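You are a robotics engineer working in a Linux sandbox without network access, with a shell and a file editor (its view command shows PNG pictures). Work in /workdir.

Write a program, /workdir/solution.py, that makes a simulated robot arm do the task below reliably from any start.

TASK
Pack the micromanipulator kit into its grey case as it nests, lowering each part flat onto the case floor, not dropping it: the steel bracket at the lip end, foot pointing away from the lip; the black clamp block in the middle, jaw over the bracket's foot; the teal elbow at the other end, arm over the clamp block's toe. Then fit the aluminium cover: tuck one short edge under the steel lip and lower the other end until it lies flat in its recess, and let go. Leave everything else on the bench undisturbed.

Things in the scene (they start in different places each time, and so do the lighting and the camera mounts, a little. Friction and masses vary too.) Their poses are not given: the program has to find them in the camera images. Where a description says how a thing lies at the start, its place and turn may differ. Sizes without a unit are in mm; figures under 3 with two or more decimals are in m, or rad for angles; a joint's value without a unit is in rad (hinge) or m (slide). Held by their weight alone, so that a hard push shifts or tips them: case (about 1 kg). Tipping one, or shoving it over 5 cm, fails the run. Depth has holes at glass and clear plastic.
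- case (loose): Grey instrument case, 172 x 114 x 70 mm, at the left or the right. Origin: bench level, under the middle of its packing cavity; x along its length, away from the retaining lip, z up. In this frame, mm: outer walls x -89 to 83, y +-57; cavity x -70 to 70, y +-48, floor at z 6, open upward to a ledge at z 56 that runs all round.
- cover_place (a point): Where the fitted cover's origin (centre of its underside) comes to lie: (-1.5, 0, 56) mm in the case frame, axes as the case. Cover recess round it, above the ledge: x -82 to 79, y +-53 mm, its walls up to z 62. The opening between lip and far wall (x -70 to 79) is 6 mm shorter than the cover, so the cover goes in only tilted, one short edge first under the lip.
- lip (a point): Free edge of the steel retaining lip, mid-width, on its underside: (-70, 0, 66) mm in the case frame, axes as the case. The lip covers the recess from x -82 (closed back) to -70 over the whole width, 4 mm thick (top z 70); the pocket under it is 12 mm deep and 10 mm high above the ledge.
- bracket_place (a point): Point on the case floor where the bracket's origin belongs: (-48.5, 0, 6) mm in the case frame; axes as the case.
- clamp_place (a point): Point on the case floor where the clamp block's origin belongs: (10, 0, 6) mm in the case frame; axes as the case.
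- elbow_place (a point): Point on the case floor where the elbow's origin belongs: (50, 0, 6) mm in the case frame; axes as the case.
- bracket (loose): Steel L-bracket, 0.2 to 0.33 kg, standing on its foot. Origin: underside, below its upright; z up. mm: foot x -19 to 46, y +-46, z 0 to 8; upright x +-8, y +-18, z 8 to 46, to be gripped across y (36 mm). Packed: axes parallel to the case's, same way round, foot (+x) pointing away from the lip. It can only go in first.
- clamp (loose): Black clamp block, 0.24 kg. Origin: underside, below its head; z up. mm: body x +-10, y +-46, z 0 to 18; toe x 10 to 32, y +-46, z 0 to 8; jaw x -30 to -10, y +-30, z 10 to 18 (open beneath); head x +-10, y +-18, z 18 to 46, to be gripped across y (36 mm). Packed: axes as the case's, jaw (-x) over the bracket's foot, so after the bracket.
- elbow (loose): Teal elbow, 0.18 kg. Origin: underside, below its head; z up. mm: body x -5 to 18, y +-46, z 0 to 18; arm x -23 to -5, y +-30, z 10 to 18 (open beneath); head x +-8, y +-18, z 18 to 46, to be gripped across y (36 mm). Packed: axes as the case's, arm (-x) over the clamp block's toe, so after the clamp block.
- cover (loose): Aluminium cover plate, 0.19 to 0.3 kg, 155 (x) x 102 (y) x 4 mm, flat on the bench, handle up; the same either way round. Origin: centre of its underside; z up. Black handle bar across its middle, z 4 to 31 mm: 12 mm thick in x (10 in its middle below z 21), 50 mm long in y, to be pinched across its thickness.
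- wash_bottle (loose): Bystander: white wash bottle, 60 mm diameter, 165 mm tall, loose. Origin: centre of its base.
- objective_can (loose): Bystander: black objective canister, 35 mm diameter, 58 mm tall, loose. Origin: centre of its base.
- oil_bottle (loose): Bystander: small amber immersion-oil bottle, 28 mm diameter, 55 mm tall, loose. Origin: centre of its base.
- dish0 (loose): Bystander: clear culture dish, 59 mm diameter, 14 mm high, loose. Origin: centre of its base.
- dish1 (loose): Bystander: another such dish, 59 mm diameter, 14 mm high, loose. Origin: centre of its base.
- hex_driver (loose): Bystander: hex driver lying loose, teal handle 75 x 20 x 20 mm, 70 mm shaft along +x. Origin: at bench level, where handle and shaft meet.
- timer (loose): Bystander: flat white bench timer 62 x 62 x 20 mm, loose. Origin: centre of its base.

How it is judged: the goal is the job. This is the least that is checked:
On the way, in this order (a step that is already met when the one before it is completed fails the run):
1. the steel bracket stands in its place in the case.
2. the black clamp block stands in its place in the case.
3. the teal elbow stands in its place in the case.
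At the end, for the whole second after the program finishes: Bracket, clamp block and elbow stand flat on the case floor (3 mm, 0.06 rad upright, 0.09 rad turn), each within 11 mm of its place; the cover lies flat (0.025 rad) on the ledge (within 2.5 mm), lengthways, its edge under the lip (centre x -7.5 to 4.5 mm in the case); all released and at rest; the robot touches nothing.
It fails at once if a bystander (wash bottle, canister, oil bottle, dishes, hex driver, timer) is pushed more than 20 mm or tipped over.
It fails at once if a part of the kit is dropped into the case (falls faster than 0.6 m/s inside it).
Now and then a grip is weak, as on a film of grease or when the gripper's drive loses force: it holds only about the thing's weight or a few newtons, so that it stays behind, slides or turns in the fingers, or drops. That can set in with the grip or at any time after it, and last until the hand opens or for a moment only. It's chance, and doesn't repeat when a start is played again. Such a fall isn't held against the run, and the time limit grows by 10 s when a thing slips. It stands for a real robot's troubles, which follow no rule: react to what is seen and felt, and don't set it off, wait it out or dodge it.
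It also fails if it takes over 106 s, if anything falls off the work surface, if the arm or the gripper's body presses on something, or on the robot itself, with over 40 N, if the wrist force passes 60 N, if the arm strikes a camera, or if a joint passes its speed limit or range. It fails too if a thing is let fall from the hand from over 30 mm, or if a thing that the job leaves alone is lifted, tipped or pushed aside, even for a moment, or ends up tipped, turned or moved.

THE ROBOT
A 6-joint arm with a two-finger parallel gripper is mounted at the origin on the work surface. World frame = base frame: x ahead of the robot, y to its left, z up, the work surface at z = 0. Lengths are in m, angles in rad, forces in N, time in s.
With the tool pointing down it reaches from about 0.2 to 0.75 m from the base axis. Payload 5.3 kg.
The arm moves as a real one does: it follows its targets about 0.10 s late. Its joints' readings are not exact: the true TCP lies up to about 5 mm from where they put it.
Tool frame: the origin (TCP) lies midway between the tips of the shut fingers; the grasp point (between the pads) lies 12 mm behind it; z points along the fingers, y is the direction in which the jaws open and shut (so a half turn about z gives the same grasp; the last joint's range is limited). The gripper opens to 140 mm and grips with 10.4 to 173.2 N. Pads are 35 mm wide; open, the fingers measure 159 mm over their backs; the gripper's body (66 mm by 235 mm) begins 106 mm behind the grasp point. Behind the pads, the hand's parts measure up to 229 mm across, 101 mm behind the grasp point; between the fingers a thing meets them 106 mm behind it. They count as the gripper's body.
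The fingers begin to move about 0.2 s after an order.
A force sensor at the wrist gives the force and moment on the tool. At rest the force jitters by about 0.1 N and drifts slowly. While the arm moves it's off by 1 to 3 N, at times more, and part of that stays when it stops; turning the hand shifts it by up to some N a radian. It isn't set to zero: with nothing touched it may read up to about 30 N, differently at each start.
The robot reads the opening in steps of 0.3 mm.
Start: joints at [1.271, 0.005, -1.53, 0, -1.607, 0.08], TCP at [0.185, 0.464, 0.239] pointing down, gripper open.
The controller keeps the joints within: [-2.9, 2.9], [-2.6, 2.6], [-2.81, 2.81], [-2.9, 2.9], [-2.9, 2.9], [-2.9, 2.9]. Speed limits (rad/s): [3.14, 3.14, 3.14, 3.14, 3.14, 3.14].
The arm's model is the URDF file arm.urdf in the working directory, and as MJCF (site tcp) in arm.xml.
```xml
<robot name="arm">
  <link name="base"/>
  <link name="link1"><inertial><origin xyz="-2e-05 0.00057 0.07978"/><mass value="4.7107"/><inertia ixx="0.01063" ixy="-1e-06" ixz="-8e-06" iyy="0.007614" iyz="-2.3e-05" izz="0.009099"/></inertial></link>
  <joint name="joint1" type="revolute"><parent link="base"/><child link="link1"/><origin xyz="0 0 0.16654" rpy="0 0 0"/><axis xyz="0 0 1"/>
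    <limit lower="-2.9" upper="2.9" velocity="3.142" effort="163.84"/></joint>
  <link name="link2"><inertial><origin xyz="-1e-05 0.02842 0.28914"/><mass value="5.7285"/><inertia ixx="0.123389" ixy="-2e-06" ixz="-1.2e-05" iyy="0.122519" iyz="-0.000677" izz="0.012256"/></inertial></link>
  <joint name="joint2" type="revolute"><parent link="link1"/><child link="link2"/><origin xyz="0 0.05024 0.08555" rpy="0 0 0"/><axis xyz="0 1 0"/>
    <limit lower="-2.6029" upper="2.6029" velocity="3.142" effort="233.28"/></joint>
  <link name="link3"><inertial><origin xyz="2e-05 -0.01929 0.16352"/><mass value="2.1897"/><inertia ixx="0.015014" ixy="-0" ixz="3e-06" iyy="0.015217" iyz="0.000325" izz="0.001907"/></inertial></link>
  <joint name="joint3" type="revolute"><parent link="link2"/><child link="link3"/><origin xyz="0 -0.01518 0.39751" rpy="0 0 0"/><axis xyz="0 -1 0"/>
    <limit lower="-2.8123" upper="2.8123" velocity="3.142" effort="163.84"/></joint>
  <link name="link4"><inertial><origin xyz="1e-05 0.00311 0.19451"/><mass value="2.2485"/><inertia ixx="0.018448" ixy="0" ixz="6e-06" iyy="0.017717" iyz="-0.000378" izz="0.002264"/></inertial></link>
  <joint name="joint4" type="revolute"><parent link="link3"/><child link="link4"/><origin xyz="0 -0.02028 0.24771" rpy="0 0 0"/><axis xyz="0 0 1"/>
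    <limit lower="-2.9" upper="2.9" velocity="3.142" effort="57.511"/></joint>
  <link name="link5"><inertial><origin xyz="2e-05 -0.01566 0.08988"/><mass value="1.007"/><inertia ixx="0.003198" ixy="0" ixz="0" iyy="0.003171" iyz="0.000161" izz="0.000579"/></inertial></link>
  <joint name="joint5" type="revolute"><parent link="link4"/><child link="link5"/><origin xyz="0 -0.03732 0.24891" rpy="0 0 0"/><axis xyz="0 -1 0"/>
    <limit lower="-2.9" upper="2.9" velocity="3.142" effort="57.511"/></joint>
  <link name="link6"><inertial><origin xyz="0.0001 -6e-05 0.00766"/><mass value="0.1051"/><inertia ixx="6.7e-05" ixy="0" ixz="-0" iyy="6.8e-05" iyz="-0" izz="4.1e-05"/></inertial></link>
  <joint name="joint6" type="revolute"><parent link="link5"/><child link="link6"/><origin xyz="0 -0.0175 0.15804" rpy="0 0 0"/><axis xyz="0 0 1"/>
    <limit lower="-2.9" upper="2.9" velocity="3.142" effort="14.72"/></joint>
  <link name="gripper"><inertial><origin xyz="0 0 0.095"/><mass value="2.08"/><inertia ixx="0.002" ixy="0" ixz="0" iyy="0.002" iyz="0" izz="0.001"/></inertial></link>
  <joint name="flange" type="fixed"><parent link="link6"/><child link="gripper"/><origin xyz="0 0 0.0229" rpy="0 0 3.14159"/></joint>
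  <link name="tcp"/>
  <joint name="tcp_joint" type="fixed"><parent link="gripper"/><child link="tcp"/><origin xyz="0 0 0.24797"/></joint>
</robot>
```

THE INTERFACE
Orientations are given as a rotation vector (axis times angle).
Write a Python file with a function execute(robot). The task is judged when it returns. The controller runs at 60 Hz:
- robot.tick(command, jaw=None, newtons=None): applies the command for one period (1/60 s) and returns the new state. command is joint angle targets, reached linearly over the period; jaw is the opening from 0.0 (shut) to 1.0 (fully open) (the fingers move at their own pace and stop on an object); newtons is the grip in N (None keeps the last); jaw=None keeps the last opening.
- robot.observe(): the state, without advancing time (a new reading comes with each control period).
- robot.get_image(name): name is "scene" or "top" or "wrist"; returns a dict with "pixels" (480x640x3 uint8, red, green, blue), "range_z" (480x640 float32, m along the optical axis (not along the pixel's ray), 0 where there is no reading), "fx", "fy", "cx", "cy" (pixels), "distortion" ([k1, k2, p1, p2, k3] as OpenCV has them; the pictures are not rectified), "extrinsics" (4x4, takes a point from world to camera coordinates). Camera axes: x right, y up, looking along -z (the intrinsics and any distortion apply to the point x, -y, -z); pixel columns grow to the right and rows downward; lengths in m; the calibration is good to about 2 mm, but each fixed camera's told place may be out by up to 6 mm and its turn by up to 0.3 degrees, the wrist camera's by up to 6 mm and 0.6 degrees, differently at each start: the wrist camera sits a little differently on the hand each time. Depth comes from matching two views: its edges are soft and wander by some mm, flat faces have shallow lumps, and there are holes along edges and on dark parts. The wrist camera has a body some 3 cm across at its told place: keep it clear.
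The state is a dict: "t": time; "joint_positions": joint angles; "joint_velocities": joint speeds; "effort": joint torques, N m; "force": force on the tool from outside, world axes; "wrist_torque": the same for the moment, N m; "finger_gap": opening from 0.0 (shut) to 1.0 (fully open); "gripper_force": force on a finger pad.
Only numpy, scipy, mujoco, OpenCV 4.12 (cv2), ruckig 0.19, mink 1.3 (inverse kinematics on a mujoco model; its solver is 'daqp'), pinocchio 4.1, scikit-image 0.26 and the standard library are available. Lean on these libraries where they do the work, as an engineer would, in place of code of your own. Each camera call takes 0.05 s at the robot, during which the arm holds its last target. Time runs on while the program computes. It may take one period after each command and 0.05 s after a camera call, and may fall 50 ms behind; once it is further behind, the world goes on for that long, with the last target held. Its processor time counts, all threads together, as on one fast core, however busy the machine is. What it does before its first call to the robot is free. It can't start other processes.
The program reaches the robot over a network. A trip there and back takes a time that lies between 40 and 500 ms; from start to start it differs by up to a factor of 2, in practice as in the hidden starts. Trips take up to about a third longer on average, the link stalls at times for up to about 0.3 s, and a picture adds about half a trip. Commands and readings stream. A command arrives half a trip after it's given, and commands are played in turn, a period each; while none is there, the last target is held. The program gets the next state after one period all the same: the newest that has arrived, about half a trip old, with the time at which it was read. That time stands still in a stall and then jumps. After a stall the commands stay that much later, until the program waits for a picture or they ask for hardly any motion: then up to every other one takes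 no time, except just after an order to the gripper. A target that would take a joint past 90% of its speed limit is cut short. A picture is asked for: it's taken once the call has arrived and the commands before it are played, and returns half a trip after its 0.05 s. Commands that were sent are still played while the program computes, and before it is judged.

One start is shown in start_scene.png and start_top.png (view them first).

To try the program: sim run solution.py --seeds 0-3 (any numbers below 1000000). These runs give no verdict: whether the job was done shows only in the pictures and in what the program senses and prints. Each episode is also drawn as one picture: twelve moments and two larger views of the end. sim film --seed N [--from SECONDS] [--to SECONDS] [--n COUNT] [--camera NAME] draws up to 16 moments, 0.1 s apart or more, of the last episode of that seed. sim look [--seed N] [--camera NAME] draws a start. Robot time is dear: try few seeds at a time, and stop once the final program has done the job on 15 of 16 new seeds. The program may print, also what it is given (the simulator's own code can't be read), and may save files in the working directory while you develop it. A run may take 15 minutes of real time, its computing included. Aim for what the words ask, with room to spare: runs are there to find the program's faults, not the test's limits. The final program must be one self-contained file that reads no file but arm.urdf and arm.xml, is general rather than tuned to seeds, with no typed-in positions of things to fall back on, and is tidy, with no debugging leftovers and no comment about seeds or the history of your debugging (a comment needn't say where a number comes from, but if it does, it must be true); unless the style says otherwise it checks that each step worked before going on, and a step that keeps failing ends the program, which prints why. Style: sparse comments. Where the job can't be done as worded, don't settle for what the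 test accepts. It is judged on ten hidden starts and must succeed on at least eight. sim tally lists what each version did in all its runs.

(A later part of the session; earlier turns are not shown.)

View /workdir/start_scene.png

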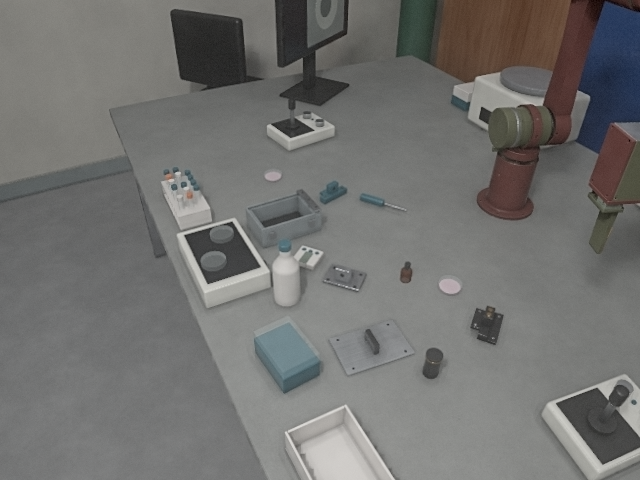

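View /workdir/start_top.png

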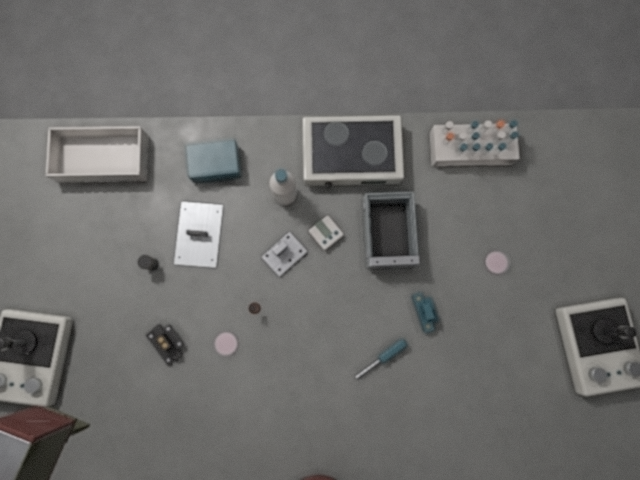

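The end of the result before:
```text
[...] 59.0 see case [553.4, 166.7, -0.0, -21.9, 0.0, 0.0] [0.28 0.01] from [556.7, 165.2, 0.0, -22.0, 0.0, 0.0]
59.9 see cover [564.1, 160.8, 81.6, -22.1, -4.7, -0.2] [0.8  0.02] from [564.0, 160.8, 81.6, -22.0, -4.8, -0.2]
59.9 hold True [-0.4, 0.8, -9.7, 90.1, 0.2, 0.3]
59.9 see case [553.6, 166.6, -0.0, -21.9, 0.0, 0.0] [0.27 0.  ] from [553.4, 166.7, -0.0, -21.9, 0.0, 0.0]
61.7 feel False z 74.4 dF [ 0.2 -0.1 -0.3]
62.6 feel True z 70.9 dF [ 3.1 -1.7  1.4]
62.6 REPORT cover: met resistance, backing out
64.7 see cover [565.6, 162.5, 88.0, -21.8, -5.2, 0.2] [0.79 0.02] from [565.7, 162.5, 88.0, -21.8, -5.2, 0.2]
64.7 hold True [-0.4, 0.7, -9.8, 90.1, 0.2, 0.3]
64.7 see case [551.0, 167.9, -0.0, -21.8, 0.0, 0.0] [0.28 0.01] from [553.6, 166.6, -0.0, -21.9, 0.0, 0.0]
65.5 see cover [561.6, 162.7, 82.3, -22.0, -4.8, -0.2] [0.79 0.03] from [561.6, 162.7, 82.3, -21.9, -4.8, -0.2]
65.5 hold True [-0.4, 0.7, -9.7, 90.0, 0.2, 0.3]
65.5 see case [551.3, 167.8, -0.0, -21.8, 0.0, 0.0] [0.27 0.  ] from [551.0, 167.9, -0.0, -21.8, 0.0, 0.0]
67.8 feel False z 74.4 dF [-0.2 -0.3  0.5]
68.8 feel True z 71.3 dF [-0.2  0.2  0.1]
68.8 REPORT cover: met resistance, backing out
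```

```bash
cd /workdir; cat > dev/tr.py <<'E'
from util import *
import sys
np.set_printoptions(precision=1,suppress=True,linewidth=200)
L=pickle.load(open(f'data/run_{sys.argv[1]}.pkl','rb')); a,b=map(float,sys.argv[2:4]); st=int(sys.argv[4]) if len(sys.argv)>4 else 4
for q,s in L['ticks'][::st]:
    if a<s['t']<b: print(round(s['t'],2),fk(q)[:3,3]*1000,fk(s['joint_positions'])[:3,3]*1000,s['force'],s['wrist_torque']*10,round(s['finger_gap']*140,1),round(s['gripper_force'],1))
E
python dev/tr.py 0 55.3 58; sim film --seed 0 --from 55.5 --to 58 --n 6 --camera wrist
```

```text
55.31 [566.5 160.9  84.8] [565.5 160.5  90.8] [  4.8   4.  -22.9] [3.8 3.  0.8] 11.8 22.0
55.38 [566.5 160.9  82.8] [566.6 161.1  90.2] [  5.    4.1 -22.4] [3.7 3.2 0.9] 11.8 22.0
55.45 [566.5 160.9  80.8] [567.8 161.6  89.2] [  5.3   4.2 -21.9] [4.1 2.3 0.8] 11.8 22.0
55.51 [566.5 160.9  78.8] [567.9 161.6  87.4] [  5.3   3.7 -22. ] [3.8 3.  0.8] 11.8 22.0
55.58 [566.5 160.9  76.8] [567.4 161.5  84.7] [  4.6   3.9 -23.5] [3.8 3.2 0.8] 11.8 22.0
55.63 [566.5 160.9  74.9] [567.2 161.4  82.9] [  4.5   3.6 -23.1] [3.6 3.3 0.8] 11.8 22.0
55.71 [566.5 160.9  73.3] [566.9 161.4  80.4] [  4.8   3.3 -23.5] [3.6 3.3 0.8] 11.8 22.0
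55.78 [566.5 160.9  72.7] [566.7 161.3  78.1] [  4.4   4.3 -23.3] [3.7 3.2 0.7] 11.8 22.0
55.84 [566.5 160.9  72.6] [566.6 161.2  76.3] [  4.4   4.9 -22.8] [4.1 3.3 0.8] 11.8 22.0
55.91 [566.5 160.9  72.6] [566.6 160.8  74.4] [  5.1   4.  -23.5] [3.6 3.  0.8] 11.8 22.0
55.98 [566.5 160.9  72.6] [566.6 160.8  73.2] [  4.1   4.1 -23.5] [3.9 3.3 0.7] 11.8 22.0
56.05 [566.5 160.9  72.6] [566.5 160.8  72.7] [  4.8   3.8 -23.1] [3.8 3.2 0.7] 11.8 22.0
56.12 [566.2 161.   72.6] [566.6 160.8  72.6] [  4.9   4.  -22.9] [3.8 3.3 0.7] 11.8 22.0
56.17 [565.4 161.3  72.6] [566.6 160.8  72.6] [  4.8   3.9 -23. ] [3.8 3.2 0.7] 11.8 22.0
56.25 [564.2 161.8  72.6] [566.6 160.8  72.6] [  4.8   3.9 -23.1] [3.7 3.2 0.7] 11.8 22.0
56.3 [562.9 162.3  72.6] [566.6 160.8  72.6] [  5.5   4.2 -22.6] [4.1 2.1 0.8] 11.8 22.0
56.38 [561.7 162.8  72.6] [565.7 160.7  71.7] [  5.6   3.7 -22.5] [3.7 2.7 0.8] 11.8 22.0
56.44 [560.5 163.3  72.6] [564.4 160.8  70.6] [  4.5   3.4 -23. ] [3.7 3.  0.7] 11.8 22.0
56.52 [559.2 163.8  72.6] [562.9 161.3  69.3] [  6.6   3.4 -18.6] [4.5 1.9 0.9] 11.8 22.0
56.58 [558.  164.3  72.6] [562.  161.8  69.2] [  9.6   0.6 -16.6] [-3.4 -5.7  0.7] 11.8 22.0
56.65 [558.1 164.2  72.5] [561.7 161.9  70. ] [ 10.1   1.7 -18.4] [-3.1 -8.6  0.5] 11.8 22.0
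56.71 [559.  163.7  71.7] [560.7 162.4  70.4] [  9.3   2.1 -19.7] [-0.5 -7.6  0.6] 11.8 22.0
56.78 [560.5 162.8  70.5] [559.1 163.   70.5] [  7.8   2.2 -21.3] [ 0.7 -5.1  0.7] 11.8 22.0
56.84 [561.7 162.   69.5] [558.5 163.3  70.6] [  7.1   2.3 -22. ] [ 0.2 -4.6  0.6] 11.8 22.0
56.92 [562.  161.8  69.2] [558.5 163.3  70.7] [  7.4   2.6 -22.1] [ 0.4 -4.2  0.4] 11.8 22.0
56.98 [562.1 161.8  69.2] [558.5 163.3  70.6] [  7.3   2.4 -22.3] [ 0.4 -4.5  0.6] 11.8 22.0
57.05 [562.4 161.7  69.5] [558.7 163.4  70.4] [  5.6   3.7 -21.1] [2.2 0.1 0.6] 11.8 22.0
57.11 [563.5 161.5  70.3] [559.3 163.3  70.1] [  4.    4.1 -21. ] [5.  5.1 0.8] 11.8 22.0
57.17 [564.9 161.2  71.4] [560.1 163.3  70.1] [  4.5   4.2 -21. ] [5.2 5.1 0.8] 11.8 22.0
57.25 [566.1 161.   72.2] [561.1 163.1  70.3] [  4.2   4.3 -21.7] [5.2 4.9 0.8] 11.8 22.0
57.32 [566.5 160.9  72.5] [562.4 162.6  70.6] [  4.    3.9 -22.1] [4.3 3.9 0.8] 11.8 22.0
57.38 [566.5 160.9  72.6] [564.2 162.   71.3] [  4.6   3.5 -23.6] [4.  3.3 0.8] 11.8 22.0
57.45 [566.5 160.9  72.9] [566.  161.4  72.1] [  5.8   3.8 -23.3] [3.7 2.7 0.9] 11.8 22.0
57.52 [566.5 160.9  74.3] [567.2 160.9  72.6] [  5.6   3.7 -22.5] [3.6 2.7 0.7] 11.8 22.0
57.58 [566.5 160.9  76.6] [567.7 160.7  72.8] [  4.9   3.9 -23. ] [3.8 3.2 0.7] 11.8 22.0
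57.65 [566.5 160.9  79.3] [568.1 160.6  73. ] [  4.1   3.7 -23.4] [3.6 3.9 0.8] 11.8 22.0
57.72 [566.5 160.9  81.9] [567.8 160.4  73.7] [  4.3   3.9 -23.7] [3.9 3.3 0.7] 11.8 22.0
57.78 [566.5 160.9  84.6] [567.  160.4  74.9] [  4.6   4.1 -23.2] [3.9 3.3 0.7] 11.8 22.0
57.85 [566.5 160.9  87.3] [566.5 160.6  76.2] [  4.6   3.7 -23.3] [4.  3.2 0.8] 11.8 22.0
57.9 [566.5 160.9  89.8] [566.2 160.5  77.4] [  5.1   3.8 -23.6] [3.9 2.9 0.9] 11.8 22.0
57.98 [566.5 160.9  91.7] [565.8 160.4  79.3] [  4.9   4.7 -24.1] [4.  3.2 0.9] 11.8 22.0
picture: /workdir/pics/part_0_0.png
```

```bash
cd /workdir; cat > dev/tj.py <<'E'
from util import *
import sys
np.set_printoptions(precision=1,suppress=True,linewidth=220)
L=pickle.load(open(f'data/run_{sys.argv[1]}.pkl','rb')); a,b=map(float,sys.argv[2:4]); q0=None
for q,s in L['ticks'][::3]:
    if a<s['t']<b:
        if q0 is None: q0=q
        print(round(s['t'],2),(q-q0)[[0,1,2,4]]*1000,(s['joint_positions']-q0)[[0,1,2,4]]*1000,s['effort'][[0,1,2,4]],fk(s['joint_positions'])[:3,3]*1000)
E
python dev/tj.py 0 54.4 56.7; echo;  python dev/tj.py 0 10.2 14.8
```

```text
54.62 [0. 0. 0. 0.] [-0.3  0.   0.5 -0.4] [  7.8 -20.1  18.6   4.6] [565.8 160.1  92.6]
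54.66 [ 0.8  0.5  0.4 -0.2] [-0.1  0.1  0.4 -0.4] [  7.8 -20.1  18.6   4.6] [565.7 160.2  92.5]
54.72 [ 2.9  1.8  1.7 -0.8] [ 0.1  0.1  0.3 -0.3] [  7.8 -20.   18.6   4.6] [565.7 160.3  92.5]
54.76 [ 4.8  2.9  2.8 -1.4] [ 0.2  0.1  0.2 -0.2] [  7.9 -20.   18.6   4.6] [565.7 160.4  92.4]
54.81 [ 5.2  3.1  3.  -1.5] [ 0.3  0.1  0.2 -0.2] [  8.4 -19.7  19.    4.6] [565.6 160.4  92.4]
54.87 [ 5.2  3.1  3.  -1.5] [ 1.   0.5  0.2 -0.2] [  8.6 -19.3  21.4   4.3] [565.6 160.5  92.2]
54.91 [ 5.2  3.1  3.  -1.5] [ 2.1  1.1  0.2 -0.2] [  8.5 -19.4  24.1   3.9] [565.6 160.5  92. ]
54.96 [ 5.2  3.1  3.  -1.5] [ 3.7  2.1  0.2 -0.2] [  7.5 -20.5  26.4   3.5] [565.6 160.4  91.6]
55.02 [ 5.2  3.2  2.7 -1.1] [ 4.9  2.9  0.2 -0.2] [  7.5 -20.7  27.7   3.2] [565.6 160.4  91.3]
55.06 [5.2 3.6 1.9 0.1] [ 5.2  3.1  0.2 -0.2] [  7.7 -20.4  28.6   3. ] [565.6 160.5  91.2]
55.12 [5.2 4.3 0.5 2.2] [ 5.4  3.2  0.2 -0.2] [  7.8 -20.2  30.    2.8] [565.6 160.6  91.1]
55.16 [ 5.2  5.2 -1.4  5. ] [ 5.4  3.2  0.2 -0.2] [  7.7 -20.1  30.7   2.7] [565.6 160.6  91.1]
55.22 [ 5.2  6.1 -3.4  7.9] [ 5.4  3.3  0.2 -0.2] [  7.5 -19.8  30.5   3.1] [565.5 160.6  91.1]
55.26 [ 5.2  7.1 -5.4 10.9] [ 5.4  3.5  0.2 -0.2] [  7.4 -19.7  29.3   3.8] [565.5 160.5  91. ]
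55.31 [ 5.2  8.1 -7.4 13.8] [ 5.4  3.9  0.2 -0.2] [  7.3 -19.6  25.9   5.6] [565.5 160.5  90.8]
55.36 [ 5.2  9.1 -9.4 16.8] [5.4 4.6 0.2 1.7] [  7.2 -19.7  21.3   4.9] [566.1 160.8  90.4]
55.42 [  5.2  10.1 -11.4  19.8] [5.4 5.6 0.1 5.5] [  7.1 -19.4  16.8   4.5] [567.4 161.4  89.8]
55.47 [  5.2  11.1 -13.3  22.7] [ 5.4  6.5 -1.2  8.9] [  7.  -19.4  17.4   4.5] [567.9 161.6  88.8]
55.51 [  5.2  12.1 -15.3  25.7] [ 5.4  7.3 -3.  11.4] [  6.9 -19.8  18.    4.7] [567.9 161.6  87.4]
55.57 [  5.2  13.1 -17.2  28.7] [ 5.4  8.5 -5.9 14.8] [  6.8 -20.1  18.4   4.7] [567.5 161.5  85.3]
55.62 [  5.2  14.2 -19.1  31.6] [ 5.4  9.6 -8.4 17.8] [  6.7 -20.2  18.4   4.7] [567.3 161.5  83.5]
55.65 [  5.2  15.2 -20.9  34.4] [  5.4  10.3 -10.1  19.9] [  6.7 -20.2  18.4   4.7] [567.1 161.4  82.3]
55.71 [  5.2  15.9 -22.3  36.5] [  5.4  11.5 -12.7  23.3] [  6.6 -20.5  18.6   4.7] [566.9 161.4  80.4]
55.76 [  5.2  16.4 -23.   37.7] [  5.4  12.4 -14.8  26.1] [  6.5 -20.2  18.3   4.7] [566.7 161.3  78.8]
55.82 [  5.2  16.5 -23.3  38. ] [  5.4  13.6 -17.3  29.5] [  6.4 -20.2  18.3   4.7] [566.6 161.3  77. ]
55.86 [  5.2  16.5 -23.3  38.1] [  5.4  14.4 -18.9  31.9] [  6.3 -20.5  18.5   4.7] [566.6 161.1  75.8]
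55.91 [  5.2  16.5 -23.3  38.1] [  5.4  15.3 -20.8  34.5] [  6.2 -20.9  18.7   4.6] [566.6 160.8  74.4]
55.97 [  5.2  16.5 -23.3  38.1] [  5.4  16.1 -22.2  36.6] [  6.1 -21.1  18.9   4.6] [566.6 160.8  73.3]
56.01 [  5.2  16.5 -23.3  38.1] [  5.4  16.4 -22.8  37.4] [  6.  -21.1  18.9   4.6] [566.5 160.8  72.9]
56.07 [  5.3  16.4 -23.4  38.1] [  5.4  16.6 -23.2  37.9] [  5.9 -20.7  18.5   4.6] [566.5 160.8  72.6]
56.12 [  5.6  15.8 -24.   38.2] [  5.4  16.6 -23.2  38. ] [  5.8 -20.8  18.4   4.6] [566.6 160.8  72.6]
56.16 [  6.4  14.7 -25.4  38.3] [  5.4  16.6 -23.2  38.1] [  5.7 -20.9  18.4   4.6] [566.6 160.8  72.6]
56.21 [  7.5  13.1 -27.3  38.5] [  5.4  16.6 -23.2  38.1] [  5.7 -21.2  18.2   4.6] [566.6 160.8  72.6]
56.27 [  8.7  11.3 -29.4  38.7] [  5.4  16.6 -23.2  38.1] [  6.5 -23.   17.1   4.6] [566.6 160.8  72.6]
56.3 [ 10.    9.4 -31.6  39. ] [  5.4  16.6 -23.3  38.2] [  7.7 -25.5  17.    4.5] [566.6 160.8  72.6]
56.36 [ 11.3   7.6 -33.7  39.2] [  5.5  16.6 -24.4  38.4] [  9.2 -32.6  17.6   4.6] [566.1 160.7  72. ]
56.4 [ 12.6   5.8 -35.9  39.4] [  6.1  16.6 -25.7  38.4] [  8.4 -39.3  17.8   4.6] [565.3 160.7  71.4]
56.46 [ 13.8   3.9 -38.   39.7] [  7.2  16.6 -27.9  38.6] [  8.3 -48.4  17.9   4.6] [564.  160.9  70.3]
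56.52 [ 15.1   2.1 -40.2  39.9] [  8.6  16.5 -29.9  38.9] [  8.6 -56.8  16.    4.3] [562.9 161.3  69.3]
56.56 [ 16.4   0.3 -42.3  40.1] [  9.6  15.6 -31.4  39.2] [  8.6 -55.6  15.9   4.3] [562.2 161.6  69.1]
56.62 [ 16.8  -0.3 -43.   40.2] [ 10.8  13.1 -33.5  40.2] [ 10.8 -53.5  14.3   3.6] [561.9 161.8  69.6]
56.67 [ 16.4   0.6 -42.3  40.1] [ 11.9  10.5 -35.5  40.8] [ 10.8 -53.1  14.5   3.3] [561.5 162.   70.2]

10.5 [0. 0. 0. 0.] [-0.  -0.1  0.7 -0.8] [  7.7 -18.6  18.8   4.2] [512.9 183.9 100.9]
10.53 [-0.2  1.   1.  -0.6] [ 0.  -0.   0.6 -0.7] [  7.9 -18.6  18.8   4.2] [513.  183.6 100.8]
10.59 [-0.6  2.6  2.6 -1.6] [ 0.1 -0.   0.4 -0.5] [  8.  -18.6  18.7   4.1] [513.1 183.3 100.8]
10.64 [-0.8  3.4  3.5 -2.1] [ 0.1 -0.   0.3 -0.4] [  7.9 -18.5  18.7   4.2] [513.1 183.3 100.7]
10.68 [-0.8  3.5  3.6 -2.1] [ 0.1  0.   0.2 -0.3] [  7.8 -18.1  19.1   4.1] [513.1 183.2 100.7]
10.74 [-0.8  3.5  3.6 -2.1] [ 0.1  0.5  0.3 -0.3] [  6.6 -17.3  22.8   3.6] [513.1 183.2 100.4]
10.79 [-0.8  3.5  3.6 -2.1] [ 0.1  1.6  0.2 -0.3] [  5.6 -18.3  26.6   2.9] [512.9 183.1  99.8]
10.84 [-0.8  3.5  3.4 -1.9] [ 0.1  2.7  0.2 -0.3] [  5.2 -19.5  28.5   2.4] [512.7 183.   99.2]
10.9 [-0.8  3.8  2.7 -0.9] [ 0.1  3.4  0.2 -0.3] [  5.1 -19.2  30.    2. ] [512.6 183.   98.9]
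10.95 [-0.8  4.5  1.2  1.2] [ 0.1  3.5  0.2 -0.3] [  4.8 -18.9  31.3   1.7] [512.6 183.   98.8]
11.0 [-0.8  5.4 -0.9  4.3] [ 0.1  3.6  0.2 -0.4] [  4.4 -18.7  32.6   1.5] [512.6 183.   98.7]
11.05 [-0.8  6.4 -3.3  7.8] [ 0.1  3.6  0.2 -0.3] [  4.  -18.4  32.9   1.6] [512.6 183.   98.7]
11.1 [-0.8  7.5 -5.8 11.3] [ 0.1  3.8  0.3 -0.4] [  3.6 -18.1  31.4   2.5] [512.6 183.   98.6]
11.14 [-0.8  8.6 -8.2 14.8] [ 0.1  4.1  0.2 -0.3] [  3.3 -18.1  28.4   3.9] [512.5 182.9  98.4]
11.2 [ -0.8   9.7 -10.5  18.3] [0.1 4.9 0.2 0.7] [  2.8 -18.5  22.2   4.8] [512.8 183.1  98. ]
11.25 [ -0.8  10.8 -12.9  21.8] [0.1 5.9 0.2 4.4] [  2.4 -18.4  17.2   4.3] [514.1 183.7  97.5]
11.29 [ -0.8  12.  -15.3  25.2] [ 0.1  6.6 -0.7  7.9] [  2.1 -17.7  17.    4. ] [514.9 184.   96.6]
11.34 [ -0.8  13.1 -17.6  28.7] [ 0.1  7.7 -2.9 11.6] [  1.7 -18.2  17.8   4.2] [515.1 184.1  94.9]
11.39 [ -0.8  14.3 -19.9  32.2] [ 0.1  8.9 -5.8 15.1] [  1.3 -18.6  18.3   4.3] [514.9 184.   92.9]
11.45 [ -0.8  15.5 -22.2  35.7] [ 0.1 10.3 -9.3 19.3] [  0.8 -18.7  18.5   4.3] [514.6 183.8  90.5]
11.49 [ -0.8  16.7 -24.5  39.2] [  0.1  11.3 -11.8  22.3] [  0.5 -18.8  18.5   4.3] [514.4 183.7  88.8]
11.55 [ -0.8  17.8 -26.6  42.3] [  0.1  12.7 -15.1  26.6] [ -0.  -18.8  18.5   4.3] [514.1 183.7  86.4]
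11.59 [ -0.8  18.5 -28.   44.5] [  0.1  13.6 -17.3  29.5] [ -0.4 -18.8  18.4   4.3] [514.  183.6  84.8]
11.65 [ -0.8  18.9 -28.6  45.5] [  0.1  15.  -20.4  33.7] [ -0.8 -18.8  18.4   4.2] [513.9 183.5  82.6]
11.69 [ -0.8  19.  -28.8  45.8] [  0.1  16.  -22.4  36.7] [ -1.2 -18.9  18.4   4.2] [513.8 183.5  81.1]
11.73 [ -0.8  19.  -28.8  45.8] [  0.1  16.9 -24.4  39.4] [ -1.5 -19.2  18.6   4.2] [513.7 183.5  79.6]
11.79 [ -0.8  19.  -28.8  45.8] [  0.1  18.1 -26.7  42.7] [ -2.  -19.7  19.    4.1] [513.6 183.4  77.9]
11.85 [ -0.8  19.  -28.8  45.8] [  0.1  18.8 -28.1  44.6] [ -2.5 -19.8  19.1   4.1] [513.6 183.4  76.9]
11.89 [ -0.8  19.  -28.8  45.8] [  0.1  19.  -28.5  45.3] [ -2.8 -19.6  18.8   4.1] [513.5 183.4  76.5]
11.94 [ -0.8  19.1 -29.   46.1] [  0.1  19.1 -28.7  45.6] [ -3.2 -19.2  18.6   4.1] [513.6 183.4  76.4]
12.0 [ -0.8  19.5 -29.8  47.4] [  0.1  19.1 -28.7  45.8] [ -3.7 -19.5  18.4   4.1] [513.6 183.4  76.4]
12.03 [ -0.8  20.5 -31.6  50.1] [  0.1  19.1 -28.7  45.8] [ -3.9 -19.6  18.5   4.1] [513.6 183.4  76.4]
12.1 [ -0.8  22.  -34.1  54.1] [  0.1  19.1 -28.7  45.8] [ -4.5 -19.5  18.2   4.2] [513.6 183.4  76.4]
12.15 [ -0.8  23.6 -36.9  58.5] [  0.1  19.1 -28.7  46. ] [ -4.9 -18.1  16.8   4.3] [513.7 183.5  76.4]
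12.2 [ -0.8  25.3 -39.8  63. ] [  0.1  19.1 -29.2  47.1] [ -5.3 -16.9  17.4   4.2] [513.9 183.6  76.1]
12.24 [ -0.8  27.  -42.6  67.5] [  0.1  19.6 -30.3  48.8] [ -5.6 -17.6  17.3   4.3] [513.9 183.5  75.3]
12.3 [ -0.8  28.7 -45.3  72. ] [  0.1  21.  -32.8  52.5] [ -6.1 -18.   17.6   4.3] [513.8 183.5  73.4]
12.33 [ -0.8  30.4 -48.1  76.5] [  0.1  22.  -34.6  55.1] [ -6.4 -18.4  17.8   4.3] [513.7 183.5  72. ]
12.4 [ -0.8  32.2 -50.8  81. ] [  0.1  24.3 -38.4  60.8] [ -6.9 -18.8  18.1   4.3] [513.6 183.4  68.9]
12.45 [ -0.8  34.  -53.5  85.5] [  0.1  26.1 -41.3  65.2] [ -7.3 -18.9  18.1   4.3] [513.5 183.4  66.6]
12.49 [ -0.8  35.8 -56.2  90. ] [  0.1  27.6 -43.6  69. ] [ -7.7 -19.   18.1   4.3] [513.5 183.4  64.7]
12.55 [ -0.8  37.6 -58.7  94.3] [  0.1  29.7 -46.8  74.2] [ -8.1 -19.   18.    4.3] [513.5 183.4  62. ]
12.59 [ -0.8  39.1 -60.9  98. ] [  0.1  31.1 -49.1  78. ] [ -8.5 -19.   18.    4.3] [513.5 183.4  60.2]
12.65 [ -0.8  40.1 -62.2 100.2] [  0.1  33.2 -52.2  83.2] [ -8.9 -19.   17.9   4.3] [513.5 183.4  57.5]
12.68 [ -0.8  40.4 -62.7 101.1] [  0.1  34.4 -54.   86.3] [ -9.2 -19.1  17.9   4.3] [513.6 183.4  56.1]
12.74 [ -0.8  40.5 -62.8 101.2] [  0.1  36.5 -57.1  91.4] [ -9.7 -19.4  18.1   4.2] [513.5 183.4  53.5]
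12.79 [ -0.8  40.5 -62.8 101.2] [  0.   38.2 -59.4  95.3] [ -8.8 -20.   18.4   4.1] [513.5 183.4  51.5]
12.85 [ -0.8  40.5 -62.8 101.2] [ -0.4  39.6 -61.5  98.7] [ -7.8 -20.6  18.8   4.1] [513.5 183.1  49.7]
12.9 [ -0.8  40.5 -62.8 101.2] [ -0.6  40.3 -62.4 100.3] [ -7.8 -20.4  18.6   4.1] [513.6 183.   48.9]
12.94 [ -0.8  40.5 -62.8 101.3] [ -0.8  40.6 -62.7 100.9] [ -7.8 -20.1  18.3   4.1] [513.6 182.9  48.6]
12.98 [ -0.8  40.8 -63.1 101.9] [ -0.9  40.6 -62.8 101.1] [ -7.8 -19.7  18.1   4.1] [513.7 182.9  48.6]
13.04 [ -0.8  41.4 -64.  103.4] [ -0.9  40.6 -62.8 101.3] [ -7.9 -20.1  18.2   4.1] [513.8 182.9  48.6]
13.1 [ -0.8  42.4 -65.4 105.8] [ -1.   40.6 -62.8 101.3] [ -7.9 -20.2  18.2   4.2] [513.8 182.9  48.6]
13.14 [ -0.8  43.7 -67.  108.7] [ -1.   40.6 -62.8 101.3] [ -7.8 -19.6  17.8   4.2] [513.8 182.9  48.6]
13.19 [ -0.8  45.  -68.7 111.7] [ -1.   40.6 -62.8 101.8] [ -7.7 -17.5  16.1   4.3] [514.  182.9  48.6]
13.25 [ -0.8  46.3 -70.4 114.7] [ -1.   40.8 -63.4 103.2] [ -7.6 -17.8  16.8   4.2] [514.2 183.   48.2]
13.3 [ -0.8  47.6 -72.1 117.7] [ -1.   41.7 -64.6 105. ] [ -7.5 -18.6  17.3   4.3] [514.1 183.   47.1]
13.35 [ -0.8  48.9 -73.8 120.7] [ -1.   42.8 -66.1 107.5] [ -7.4 -19.   17.5   4.3] [514.  182.9  45.8]
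13.39 [ -0.8  50.3 -75.4 123.7] [ -1.   44.  -67.6 109.8] [ -7.4 -19.2  17.7   4.2] [513.9 182.9  44.5]
13.44 [ -0.8  51.6 -77.1 126.7] [ -1.   45.3 -69.3 112.7] [ -7.3 -19.4  17.7   4.2] [513.8 182.9  42.9]
13.5 [ -0.8  53.  -78.7 129.7] [ -1.   47.  -71.4 116.2] [ -7.2 -19.4  17.7   4.2] [513.7 182.8  41.1]
13.55 [ -0.8  54.2 -80.2 132.4] [ -1.   48.3 -73.  119.2] [ -7.1 -19.4  17.7   4.2] [513.7 182.8  39.6]
13.6 [ -0.8  55.2 -81.2 134.4] [ -1.   49.7 -74.7 122.2] [ -7.  -19.5  17.6   4.2] [513.7 182.8  38.1]
13.65 [ -0.8  55.6 -81.8 135.4] [ -1.   51.1 -76.3 125.2] [ -6.9 -19.5  17.6   4.2] [513.7 182.9  36.6]
13.7 [ -0.8  55.7 -81.9 135.6] [ -1.   52.4 -77.9 128.2] [ -6.8 -19.6  17.6   4.2] [513.8 182.8  35.1]
13.75 [ -0.8  55.8 -81.9 135.7] [ -1.   53.7 -79.5 131. ] [ -6.7 -20.   17.8   4.2] [513.7 182.8  33.7]
13.79 [ -0.8  55.8 -81.9 135.7] [ -1.   54.6 -80.5 132.9] [ -6.6 -20.3  18.    4.1] [513.7 182.8  32.7]
13.84 [ -0.8  55.8 -81.9 135.7] [ -1.   55.3 -81.4 134.4] [ -6.5 -20.5  18.1   4.1] [513.7 182.8  31.9]
13.9 [ -0.8  55.8 -81.9 135.7] [ -1.   55.8 -81.9 135.3] [ -6.4 -20.3  17.9   4.1] [513.7 182.8  31.4]
13.95 [ -0.8  55.8 -82.  135.8] [ -1.   55.8 -81.9 135.6] [ -6.3 -19.9  17.7   4.1] [513.7 182.8  31.3]
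13.99 [ -0.8  56.  -82.2 136.3] [ -1.   55.8 -82.  135.7] [ -6.2 -20.1  17.8   4.1] [513.8 182.8  31.3]
14.05 [ -0.8  56.4 -82.7 137.1] [ -1.   55.8 -81.9 135.7] [ -6.1 -20.3  17.8   4.1] [513.8 182.8  31.3]
14.09 [ -0.8  57.  -83.3 138.3] [ -1.   55.8 -82.  135.7] [ -6.1 -20.2  17.8   4.2] [513.8 182.9  31.3]
14.15 [ -0.8  57.5 -83.9 139.5] [ -1.   55.9 -81.9 135.7] [ -6.  -19.4  17.2   4.4] [513.8 182.9  31.3]
14.2 [ -0.8  58.1 -84.6 140.6] [ -1.   55.8 -82.  135.7] [ -5.9 -17.9  16.2   5. ] [513.8 182.9  31.3]
14.25 [ -0.8  58.6 -85.2 141.8] [ -1.   55.8 -82.2 136.6] [ -5.8 -16.   17.    4.1] [514.  183.   31.2]
14.3 [ -0.8  59.1 -85.7 142.8] [ -1.   56.3 -82.8 138. ] [ -5.7 -19.4  17.2   4.1] [514.1 183.   30.7]
14.35 [ -0.8  59.4 -86.  143.4] [ -1.   57.  -83.6 139.1] [ -5.6 -19.7  17.5   4.2] [514.  182.9  29.9]
14.39 [ -0.8  59.5 -86.1 143.6] [ -1.   57.6 -84.2 140. ] [ -5.5 -19.8  17.6   4.2] [513.9 182.9  29.3]
14.45 [ -0.8  59.5 -86.2 143.6] [ -1.   58.4 -85.  141.3] [ -5.4 -19.9  17.6   4.2] [513.8 182.9  28.6]
14.5 [ -0.8  59.5 -86.2 143.6] [ -1.   58.8 -85.4 142.2] [ -5.3 -19.   16.3   4.4] [513.8 182.8  28.1]
14.55 [ -0.8  59.5 -86.1 143.5] [ -1.   58.9 -85.4 142.3] [ -5.2 -16.7  15.6   5.1] [513.8 182.8  28.1]
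14.6 [ -0.9  59.2 -85.8 143. ] [ -1.   58.9 -85.4 142.4] [ -5.1 -16.6  15.3   5.2] [513.9 182.9  28.1]
14.65 [ -0.9  58.9 -85.5 142.4] [ -1.   58.9 -85.4 142.7] [ -5.  -16.4  15.    5.1] [514.  182.9  28.1]
14.7 [ -1.   58.8 -85.4 142.2] [ -1.   58.9 -85.4 142.9] [ -4.9 -16.2  14.8   5.2] [514.1 183.   28.1]
14.75 [ -1.   58.8 -85.4 142.2] [ -1.   58.9 -85.4 142.9] [ -5.  -16.7  14.9   5.1] [514.1 183.   28.1]
```

```bash
cd /workdir; cat > dev/id.py <<'E'

def execute(robot):
    a=Arm(robot); log=[]
    o=a.tick
    def tick(): o(); log.append((a.q.copy(),a.state))
    a.tick=tick
    out=[]
    for r in (0.42,0.66):
        a.move((pose(r,0.15,0.25,1.5)@DOWN,.5))
        for sgn in (1,-1):
            for i in range(30): a.q=a.q+sgn*.001; a.tick()
            a.wait(.7); k=len(log); a.q=a.q-sgn*.002; a.wait(2.2); out.append(log[k:])
    import pickle; pickle.dump(out,open('/workdir/data/id.pkl','wb'))
E
cat solution.py dev/id.py > dev/idr.py
cat > dev/idv.py <<'E'
from util import *
np.set_printoptions(precision=2,suppress=True,linewidth=220)
for L in pickle.load(open('data/id.pkl','rb')):
    s0=L[0][1]; d.qpos[:]=s0['joint_positions']; d.qvel[:]=0; mujoco.mj_forward(m,d); print('grav',d.qfrc_bias,'eff0',s0['effort'])
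    for q,s in L[6:40:4]+L[40::12]: print('  %.2f'%(s['t']-s0['t']),(s['joint_positions']-q)*1000,s['effort']-s0['effort'])
E
sim run dev/idr.py --seeds 3; python dev/idv.py; sim run dev/idr.py --seeds 4; python dev/idv.py | head -36
```

```text
seed 3: ran (17.07 s)
  peaks (forces smoothed over 0.04 s; joint_speed as a share of its limit): {'wrist_N': 3.76, 'joint_speed': 0.5}
seed 3 drawn, picture: /workdir/pics/film_14_3.png
1 run
grav [  0.   -24.39  28.96  -1.43   0.2   -0.  ] eff0 [ 7.87 -8.92 39.87  2.27  4.34  0.75]
  0.12 [2.04 2.18 1.95 1.83 1.85 1.97] [-0.03 -0.33  0.05  0.07  0.01 -0.01]
  0.18 [2.02 2.19 1.94 1.85 1.89 1.95] [-0.05 -0.48  0.08  0.1   0.   -0.  ]
  0.26 [2.02 2.19 1.94 1.84 1.9  1.97] [-6.62 -9.16 -4.6  -1.15 -1.15 -0.43]
  0.32 [2.04 2.19 1.95 1.83 1.91 1.97] [-6.71 -9.85 -5.57 -1.66 -1.73 -0.79]
  0.39 [2.04 2.18 1.97 1.83 1.9  1.96] [ -7.17 -10.96  -6.64  -2.13  -2.26  -1.1 ]
  0.44 [2.02 2.2  1.95 1.83 1.9  1.95] [ -7.89 -12.15  -7.45  -2.42  -2.58  -1.27]
  0.52 [2.01 2.2  1.95 1.83 1.9  1.97] [ -9.21 -14.21  -8.79  -2.88  -3.05  -1.52]
  0.59 [2.04 2.2  1.95 1.82 1.9  1.66] [-10.6  -16.37 -10.15  -3.34  -3.53  -1.53]
  0.66 [2.04 2.17 1.93 1.81 1.91 1.02] [-11.86 -18.3  -11.35  -3.73  -3.95  -1.5 ]
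  0.68 [2.02 2.2  1.95 1.83 1.92 0.97] [-12.34 -19.04 -11.82  -3.88  -4.1   -1.51]
  0.88 [2.04 2.2  1.95 1.84 1.9  0.43] [-16.14 -24.87 -15.46  -5.09  -5.35  -1.51]
  1.09 [1.14 2.19 1.95 1.83 1.91 0.17] [-15.74 -30.96 -19.27  -6.36  -6.66  -1.5 ]
  1.29 [0.19 1.79 1.95 1.82 1.9  0.07] [-15.71 -31.68 -22.91  -7.55  -7.91  -1.51]
  1.48 [-0.07  0.35  0.66  1.32  1.91  0.04] [-15.92 -31.71 -21.6   -7.65  -9.11  -1.5 ]
  1.68 [-0.07 -0.03  0.11  0.06  0.18  0.01] [-15.93 -31.65 -21.7   -7.46  -8.28  -1.51]
  1.87 [-0.08 -0.09  0.03  0.07  0.09 -0.  ] [-15.93 -31.66 -21.71  -7.51  -8.28  -1.5 ]
  2.09 [-0.07 -0.1   0.01  0.09  0.04 -0.  ] [-15.93 -31.65 -21.71  -7.54  -8.29  -1.51]
grav [  0.   -22.7   28.74  -1.64  -0.01   0.  ] eff0 [ -6.87 -37.06  18.22  -4.7   -4.15  -0.74]
  0.10 [-2.18 -2.2  -2.04 -2.32 -1.94 -2.04] [ 0.17  0.3   0.05  0.1   0.01 -0.  ]
  0.17 [-2.19 -2.22 -2.04 -2.31 -1.97 -2.03] [0.29 0.49 0.07 0.17 0.01 0.01]
  0.23 [-2.17 -2.21 -2.06 -2.3  -1.96 -2.04] [6.95 9.19 4.84 1.53 1.17 0.45]
  0.30 [-2.2  -2.23 -2.05 -2.32 -1.95 -2.04] [7.14 9.97 5.97 2.2  1.82 0.85]
  0.35 [-2.17 -2.23 -2.03 -2.32 -1.94 -2.03] [ 7.49 10.69  6.7   2.58  2.18  1.07]
  0.42 [-2.18 -2.22 -2.04 -2.31 -1.97 -2.03] [ 8.64 12.48  7.99  3.17  2.69  1.34]
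  0.50 [-2.18 -2.24 -2.04 -2.3  -1.98 -2.03] [10.07 14.58  9.4   3.73  3.17  1.59]
  0.54 [-2.17 -2.22 -2.05 -2.31 -1.94 -1.89] [10.9  15.8  10.18  4.06  3.43  1.6 ]
  0.63 [-2.19 -2.22 -2.05 -2.3  -1.97 -1.04] [12.76 18.5  11.93  4.75  4.03  1.51]
  0.67 [-2.18 -2.22 -2.05 -2.33 -1.95 -0.9 ] [13.44 19.48 12.57  5.    4.23  1.5 ]
  0.87 [-1.96 -2.22 -2.05 -2.3  -1.97 -0.37] [14.74 25.41 16.4   6.53  5.53  1.49]
  1.07 [-0.56 -2.21 -2.02 -2.09 -1.95 -0.16] [15.01 31.33 20.23  7.35  6.81  1.49]
  1.27 [ 0.04 -1.3  -1.48 -0.3  -1.96 -0.08] [14.75 30.65 21.4   6.91  8.09  1.5 ]
  1.45 [ 0.1  -0.24 -0.51 -0.14 -1.95 -0.02] [14.77 30.67 21.35  6.91  9.26  1.5 ]
  1.58 [ 0.11  0.01 -0.18 -0.07 -0.24  0.  ] [14.8  30.67 21.33  6.91  8.24  1.49]
  1.87 [ 0.11  0.08 -0.03 -0.03 -0.08 -0.01] [14.81 30.7  21.37  6.91  8.28  1.49]
  2.05 [ 0.12  0.1  -0.03 -0.   -0.05 -0.02] [14.81 30.7  21.37  6.91  8.29  1.5 ]
grav [  0.   -51.28  28.7   -1.41   0.2   -0.  ] eff0 [  7.96 -31.73  39.44   1.32   4.35   0.75]
  0.10 [1.91 1.98 2.01 2.49 1.83 1.99] [ 0.07 -0.01 -0.02 -0.15 -0.    0.  ]
  0.17 [1.92 1.98 2.01 2.47 1.87 2.01] [ 0.13 -0.01 -0.03 -0.25 -0.01 -0.  ]
  0.23 [1.89 1.99 2.02 2.47 1.9  1.97] [-6.36 -8.46 -4.78 -1.64 -1.15 -0.43]
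  0.30 [1.92 1.99 2.04 2.47 1.89 1.98] [-6.37 -9.04 -5.9  -2.35 -1.79 -0.83]
  0.36 [1.92 1.98 2.02 2.49 1.87 1.96] [-6.67 -9.74 -6.75 -2.84 -2.19 -1.08]
  0.43 [1.92 1.97 2.03 2.48 1.88 1.99] [ -7.68 -11.35  -8.06  -3.46  -2.66  -1.33]
  0.49 [1.93 1.97 2.03 2.48 1.87 1.98] [ -8.65 -12.81  -9.13  -3.93  -3.03  -1.52]
  0.57 [1.9  1.99 2.01 2.47 1.89 1.6 ] [ -9.96 -14.77 -10.53  -4.53  -3.49  -1.5 ]
  0.62 [1.91 1.96 2.02 2.47 1.87 1.07] [-11.   -16.3  -11.64  -5.01  -3.87  -1.51]
  0.67 [1.91 1.97 2.04 2.47 1.89 0.92] [-11.74 -17.4  -12.44  -5.35  -4.11  -1.51]
  0.85 [1.91 1.99 2.03 2.47 1.88 0.43] [-15.03 -22.25 -15.9   -6.84  -5.25  -1.5 ]
  1.05 [1.72 1.98 2.04 0.71 1.88 0.2 ] [-16.01 -27.54 -19.69  -6.45  -6.5   -1.5 ]
  1.25 [0.38 1.99 2.01 0.24 1.87 0.07] [-15.78 -32.82 -23.47  -6.54  -7.73  -1.5 ]
  1.45 [-0.06  1.98  0.44  0.12  1.88  0.03] [-15.83 -38.13 -21.47  -6.55  -8.98  -1.5 ]
  1.67 [-0.11  1.73 -0.01  0.04  0.19  0.  ] [-15.81 -39.91 -21.25  -6.56  -8.35  -1.5 ]
  1.87 [-0.12  0.21 -0.01  0.04  0.22 -0.01] [-15.85 -38.97 -21.39  -6.59  -8.47  -1.5 ]
  2.06 [-0.14 -0.06 -0.    0.03  0.2  -0.02] [-15.85 -39.11 -21.39  -6.62  -8.54  -1.5 ]
grav [  0.   -49.76  28.48  -1.63  -0.01   0.  ] eff0 [ -5.81 -66.82  17.91  -4.38  -4.17  -0.75]
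  0.12 [-2.37 -2.32 -2.07 -2.48 -1.97 -2.03] [ 0.41  0.48  0.09  0.19 -0.01  0.01]
  0.17 [-2.36 -2.3  -2.05 -2.47 -1.98 -2.03] [ 0.61  0.73  0.12  0.28 -0.02  0.01]
  0.24 [-2.37 -2.31 -2.08 -2.47 -1.95 -2.04] [6.72 8.53 4.17 1.4  0.89 0.31]
  0.31 [-2.38 -2.3  -2.06 -2.48 -1.97 -2.04] [ 7.7  10.28  5.82  2.26  1.68  0.77]
  0.38 [-2.36 -2.32 -2.07 -2.48 -1.98 -2.04] [ 8.29 11.38  6.93  2.89  2.23  1.1 ]
  0.45 [-2.39 -2.31 -2.07 -2.47 -1.97 -2.05] [ 9.44 13.08  8.1   3.43  2.67  1.34]
  0.51 [-2.35 -2.32 -2.06 -2.47 -1.97 -2.05] [10.65 14.77  9.2   3.91  3.06  1.55]
  0.58 [-2.38 -2.3  -2.07 -2.48 -1.97 -1.54] [12.28 17.05 10.63  4.52  3.54  1.48]
  0.64 [-2.36 -2.31 -2.04 -2.48 -1.96 -1.08] [13.55 18.85 11.76  4.99  3.91  1.51]
  0.68 [-2.37 -2.31 -2.07 -2.47 -1.98 -0.93] [14.47 20.13 12.56  5.34  4.18  1.5 ]
  0.88 [-1.24 -2.3  -2.07 -2.47 -1.96 -0.39] [13.65 26.3  16.42  6.96  5.47  1.5 ]
  1.08 [-0.2  -2.3  -2.06 -0.58 -1.97 -0.17] [13.55 32.44 20.29  6.42  6.77  1.5 ]
  1.28 [ 0.09 -2.32 -1.76 -0.25 -1.98 -0.08] [13.7  38.61 21.8   6.57  8.06  1.5 ]
  1.47 [ 0.13 -1.09 -0.37 -0.19 -1.97 -0.05] [13.7  36.62 21.45  6.7   9.31  1.5 ]
  1.68 [ 0.13 -0.05 -0.35 -0.2  -0.21 -0.02] [13.71 36.67 22.32  6.83  8.31  1.5 ]
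  1.88 [ 0.12  0.08 -0.35 -0.18 -0.07 -0.02] [13.72 36.75 22.98  6.94  8.3   1.5 ]
  2.08 [ 0.12  0.1  -0.34 -0.18 -0.02 -0.02] [13.72 36.75 23.39  7.03  8.29  1.5 ]
seed 4: ran (17.05 s)
  peaks (forces smoothed over 0.04 s; joint_speed as a share of its limit): {'wrist_N': 3.6, 'joint_speed': 0.5}
seed 4 drawn, picture: /workdir/pics/film_15_4.png
1 run
grav [  0.   -24.39  28.96  -1.43   0.2   -0.  ] eff0 [ 7.89 -9.19 39.86  2.29  4.34  0.76]
  0.10 [2.02 2.19 1.96 1.85 1.89 1.95] [-0.   -0.27  0.03  0.05  0.01 -0.02]
  0.16 [2.02 2.17 1.95 1.85 1.9  1.96] [-5.18 -7.02 -3.37 -0.76 -0.73 -0.23]
  0.22 [2.04 2.18 1.95 1.87 1.92 1.98] [-6.7  -9.51 -5.32 -1.53 -1.52 -0.66]
  0.30 [2.04 2.2  1.97 1.87 1.9  1.97] [ -6.91 -10.44  -6.44  -2.08  -2.14  -1.05]
  0.37 [2.03 2.18 1.99 1.83 1.9  1.98] [ -7.82 -11.98  -7.52  -2.49  -2.58  -1.29]
  0.43 [2.05 2.19 1.96 1.84 1.91 1.98] [ -8.97 -13.81  -8.72  -2.89  -3.    -1.5 ]
  0.50 [2.05 2.2  1.95 1.85 1.92 1.93] [-10.22 -15.72  -9.93  -3.3   -3.42  -1.68]
  0.55 [2.02 2.19 1.97 1.86 1.9  1.13] [-11.17 -17.19 -10.83  -3.61  -3.73  -1.47]
  0.63 [2.04 2.2  1.97 1.84 1.9  0.86] [-12.75 -19.62 -12.37  -4.11  -4.25  -1.51]
  0.67 [2.05 2.19 1.96 1.86 1.9  0.74] [-13.38 -20.59 -12.98  -4.31  -4.46  -1.51]
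  0.87 [2.03 2.18 1.97 1.85 1.9  0.33] [-17.2  -26.44 -16.65  -5.53  -5.71  -1.51]
  1.07 [0.85 2.2  1.94 1.85 1.9  0.14] [-15.76 -32.31 -20.33  -6.74  -6.97  -1.51]
  1.27 [0.09 1.21 1.95 1.85 1.93 0.05] [-15.76 -31.2  -22.74  -7.96  -8.22  -1.52]
  1.47 [-0.04  0.16  0.4   0.22  1.53  0.02] [-15.99 -31.58 -21.95  -7.32  -8.51  -1.51]
  1.61 [-0.06 -0.05  0.08  0.09  0.17  0.02] [-15.99 -31.38 -21.7   -7.49  -8.28  -1.52]
  1.86 [-0.04 -0.08  0.03  0.1   0.04  0.02] [-15.99 -31.39 -21.72  -7.55  -8.27  -1.51]
  2.07 [-0.06 -0.11 -0.01  0.07  0.02  0.  ] [-15.99 -31.39 -21.71  -7.57  -8.29  -1.5 ]
grav [  0.   -22.7   28.74  -1.64  -0.01   0.  ] eff0 [ -6.68 -36.76  18.26  -4.6   -4.2   -0.74]
  0.10 [-2.21 -2.24 -2.06 -2.3  -1.94 -2.04] [ 0.17  0.32  0.04  0.11 -0.    0.01]
  0.17 [-2.19 -2.23 -2.05 -2.34 -1.93 -2.02] [6.2  8.06 4.08 1.2  0.9  0.3 ]
  0.23 [-2.21 -2.23 -2.06 -2.32 -1.94 -2.02] [7.06 9.73 5.73 2.02 1.69 0.76]
  0.29 [-2.2  -2.24 -2.05 -2.32 -1.95 -2.04] [ 7.33 10.44  6.55  2.49  2.12  1.03]
  0.37 [-2.19 -2.23 -2.05 -2.33 -1.96 -2.03] [ 8.43 12.17  7.82  3.07  2.62  1.31]
  0.43 [-2.2  -2.23 -2.04 -2.34 -1.95 -2.03] [ 9.7  14.04  9.07  3.58  3.05  1.53]
  0.50 [-2.19 -2.25 -2.04 -2.33 -1.96 -1.73] [11.03 15.99 10.33  4.09  3.48  1.53]
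  0.57 [-2.2  -2.23 -2.05 -2.32 -1.95 -1.07] [12.39 17.96 11.61  4.59  3.91  1.5 ]
  0.62 [-2.18 -2.22 -2.06 -2.34 -1.96 -0.84] [13.59 19.7  12.73  5.04  4.28  1.49]
  0.67 [-2.18 -2.23 -2.04 -2.31 -1.97 -0.71] [14.44 20.94 13.52  5.36  4.55  1.49]
  0.87 [-1.48 -2.22 -2.04 -2.33 -1.93 -0.3 ] [14.57 26.9  17.35  6.89  5.83  1.5 ]
  1.06 [-0.34 -2.23 -2.07 -1.03 -1.96 -0.14] [14.49 32.61 21.02  6.63  7.06  1.49]
  1.27 [ 0.05 -0.82 -1.12 -0.28 -1.96 -0.05] [14.57 30.35 21.32  6.81  8.4   1.49]
  1.47 [ 0.14 -0.06 -0.35 -0.09 -0.97 -0.02] [14.61 30.32 21.32  6.8   8.2   1.49]
  1.67 [ 0.12  0.06 -0.08 -0.04 -0.16 -0.01] [14.61 30.39 21.32  6.82  8.32  1.49]
  1.87 [ 0.13  0.1  -0.02 -0.03 -0.08  0.01] [14.61 30.4  21.32  6.82  8.33  1.49]
  2.07 [ 0.11  0.1  -0.01 -0.02 -0.01 -0.01] [14.6  30.4  21.33  6.81  8.34  1.49]
```

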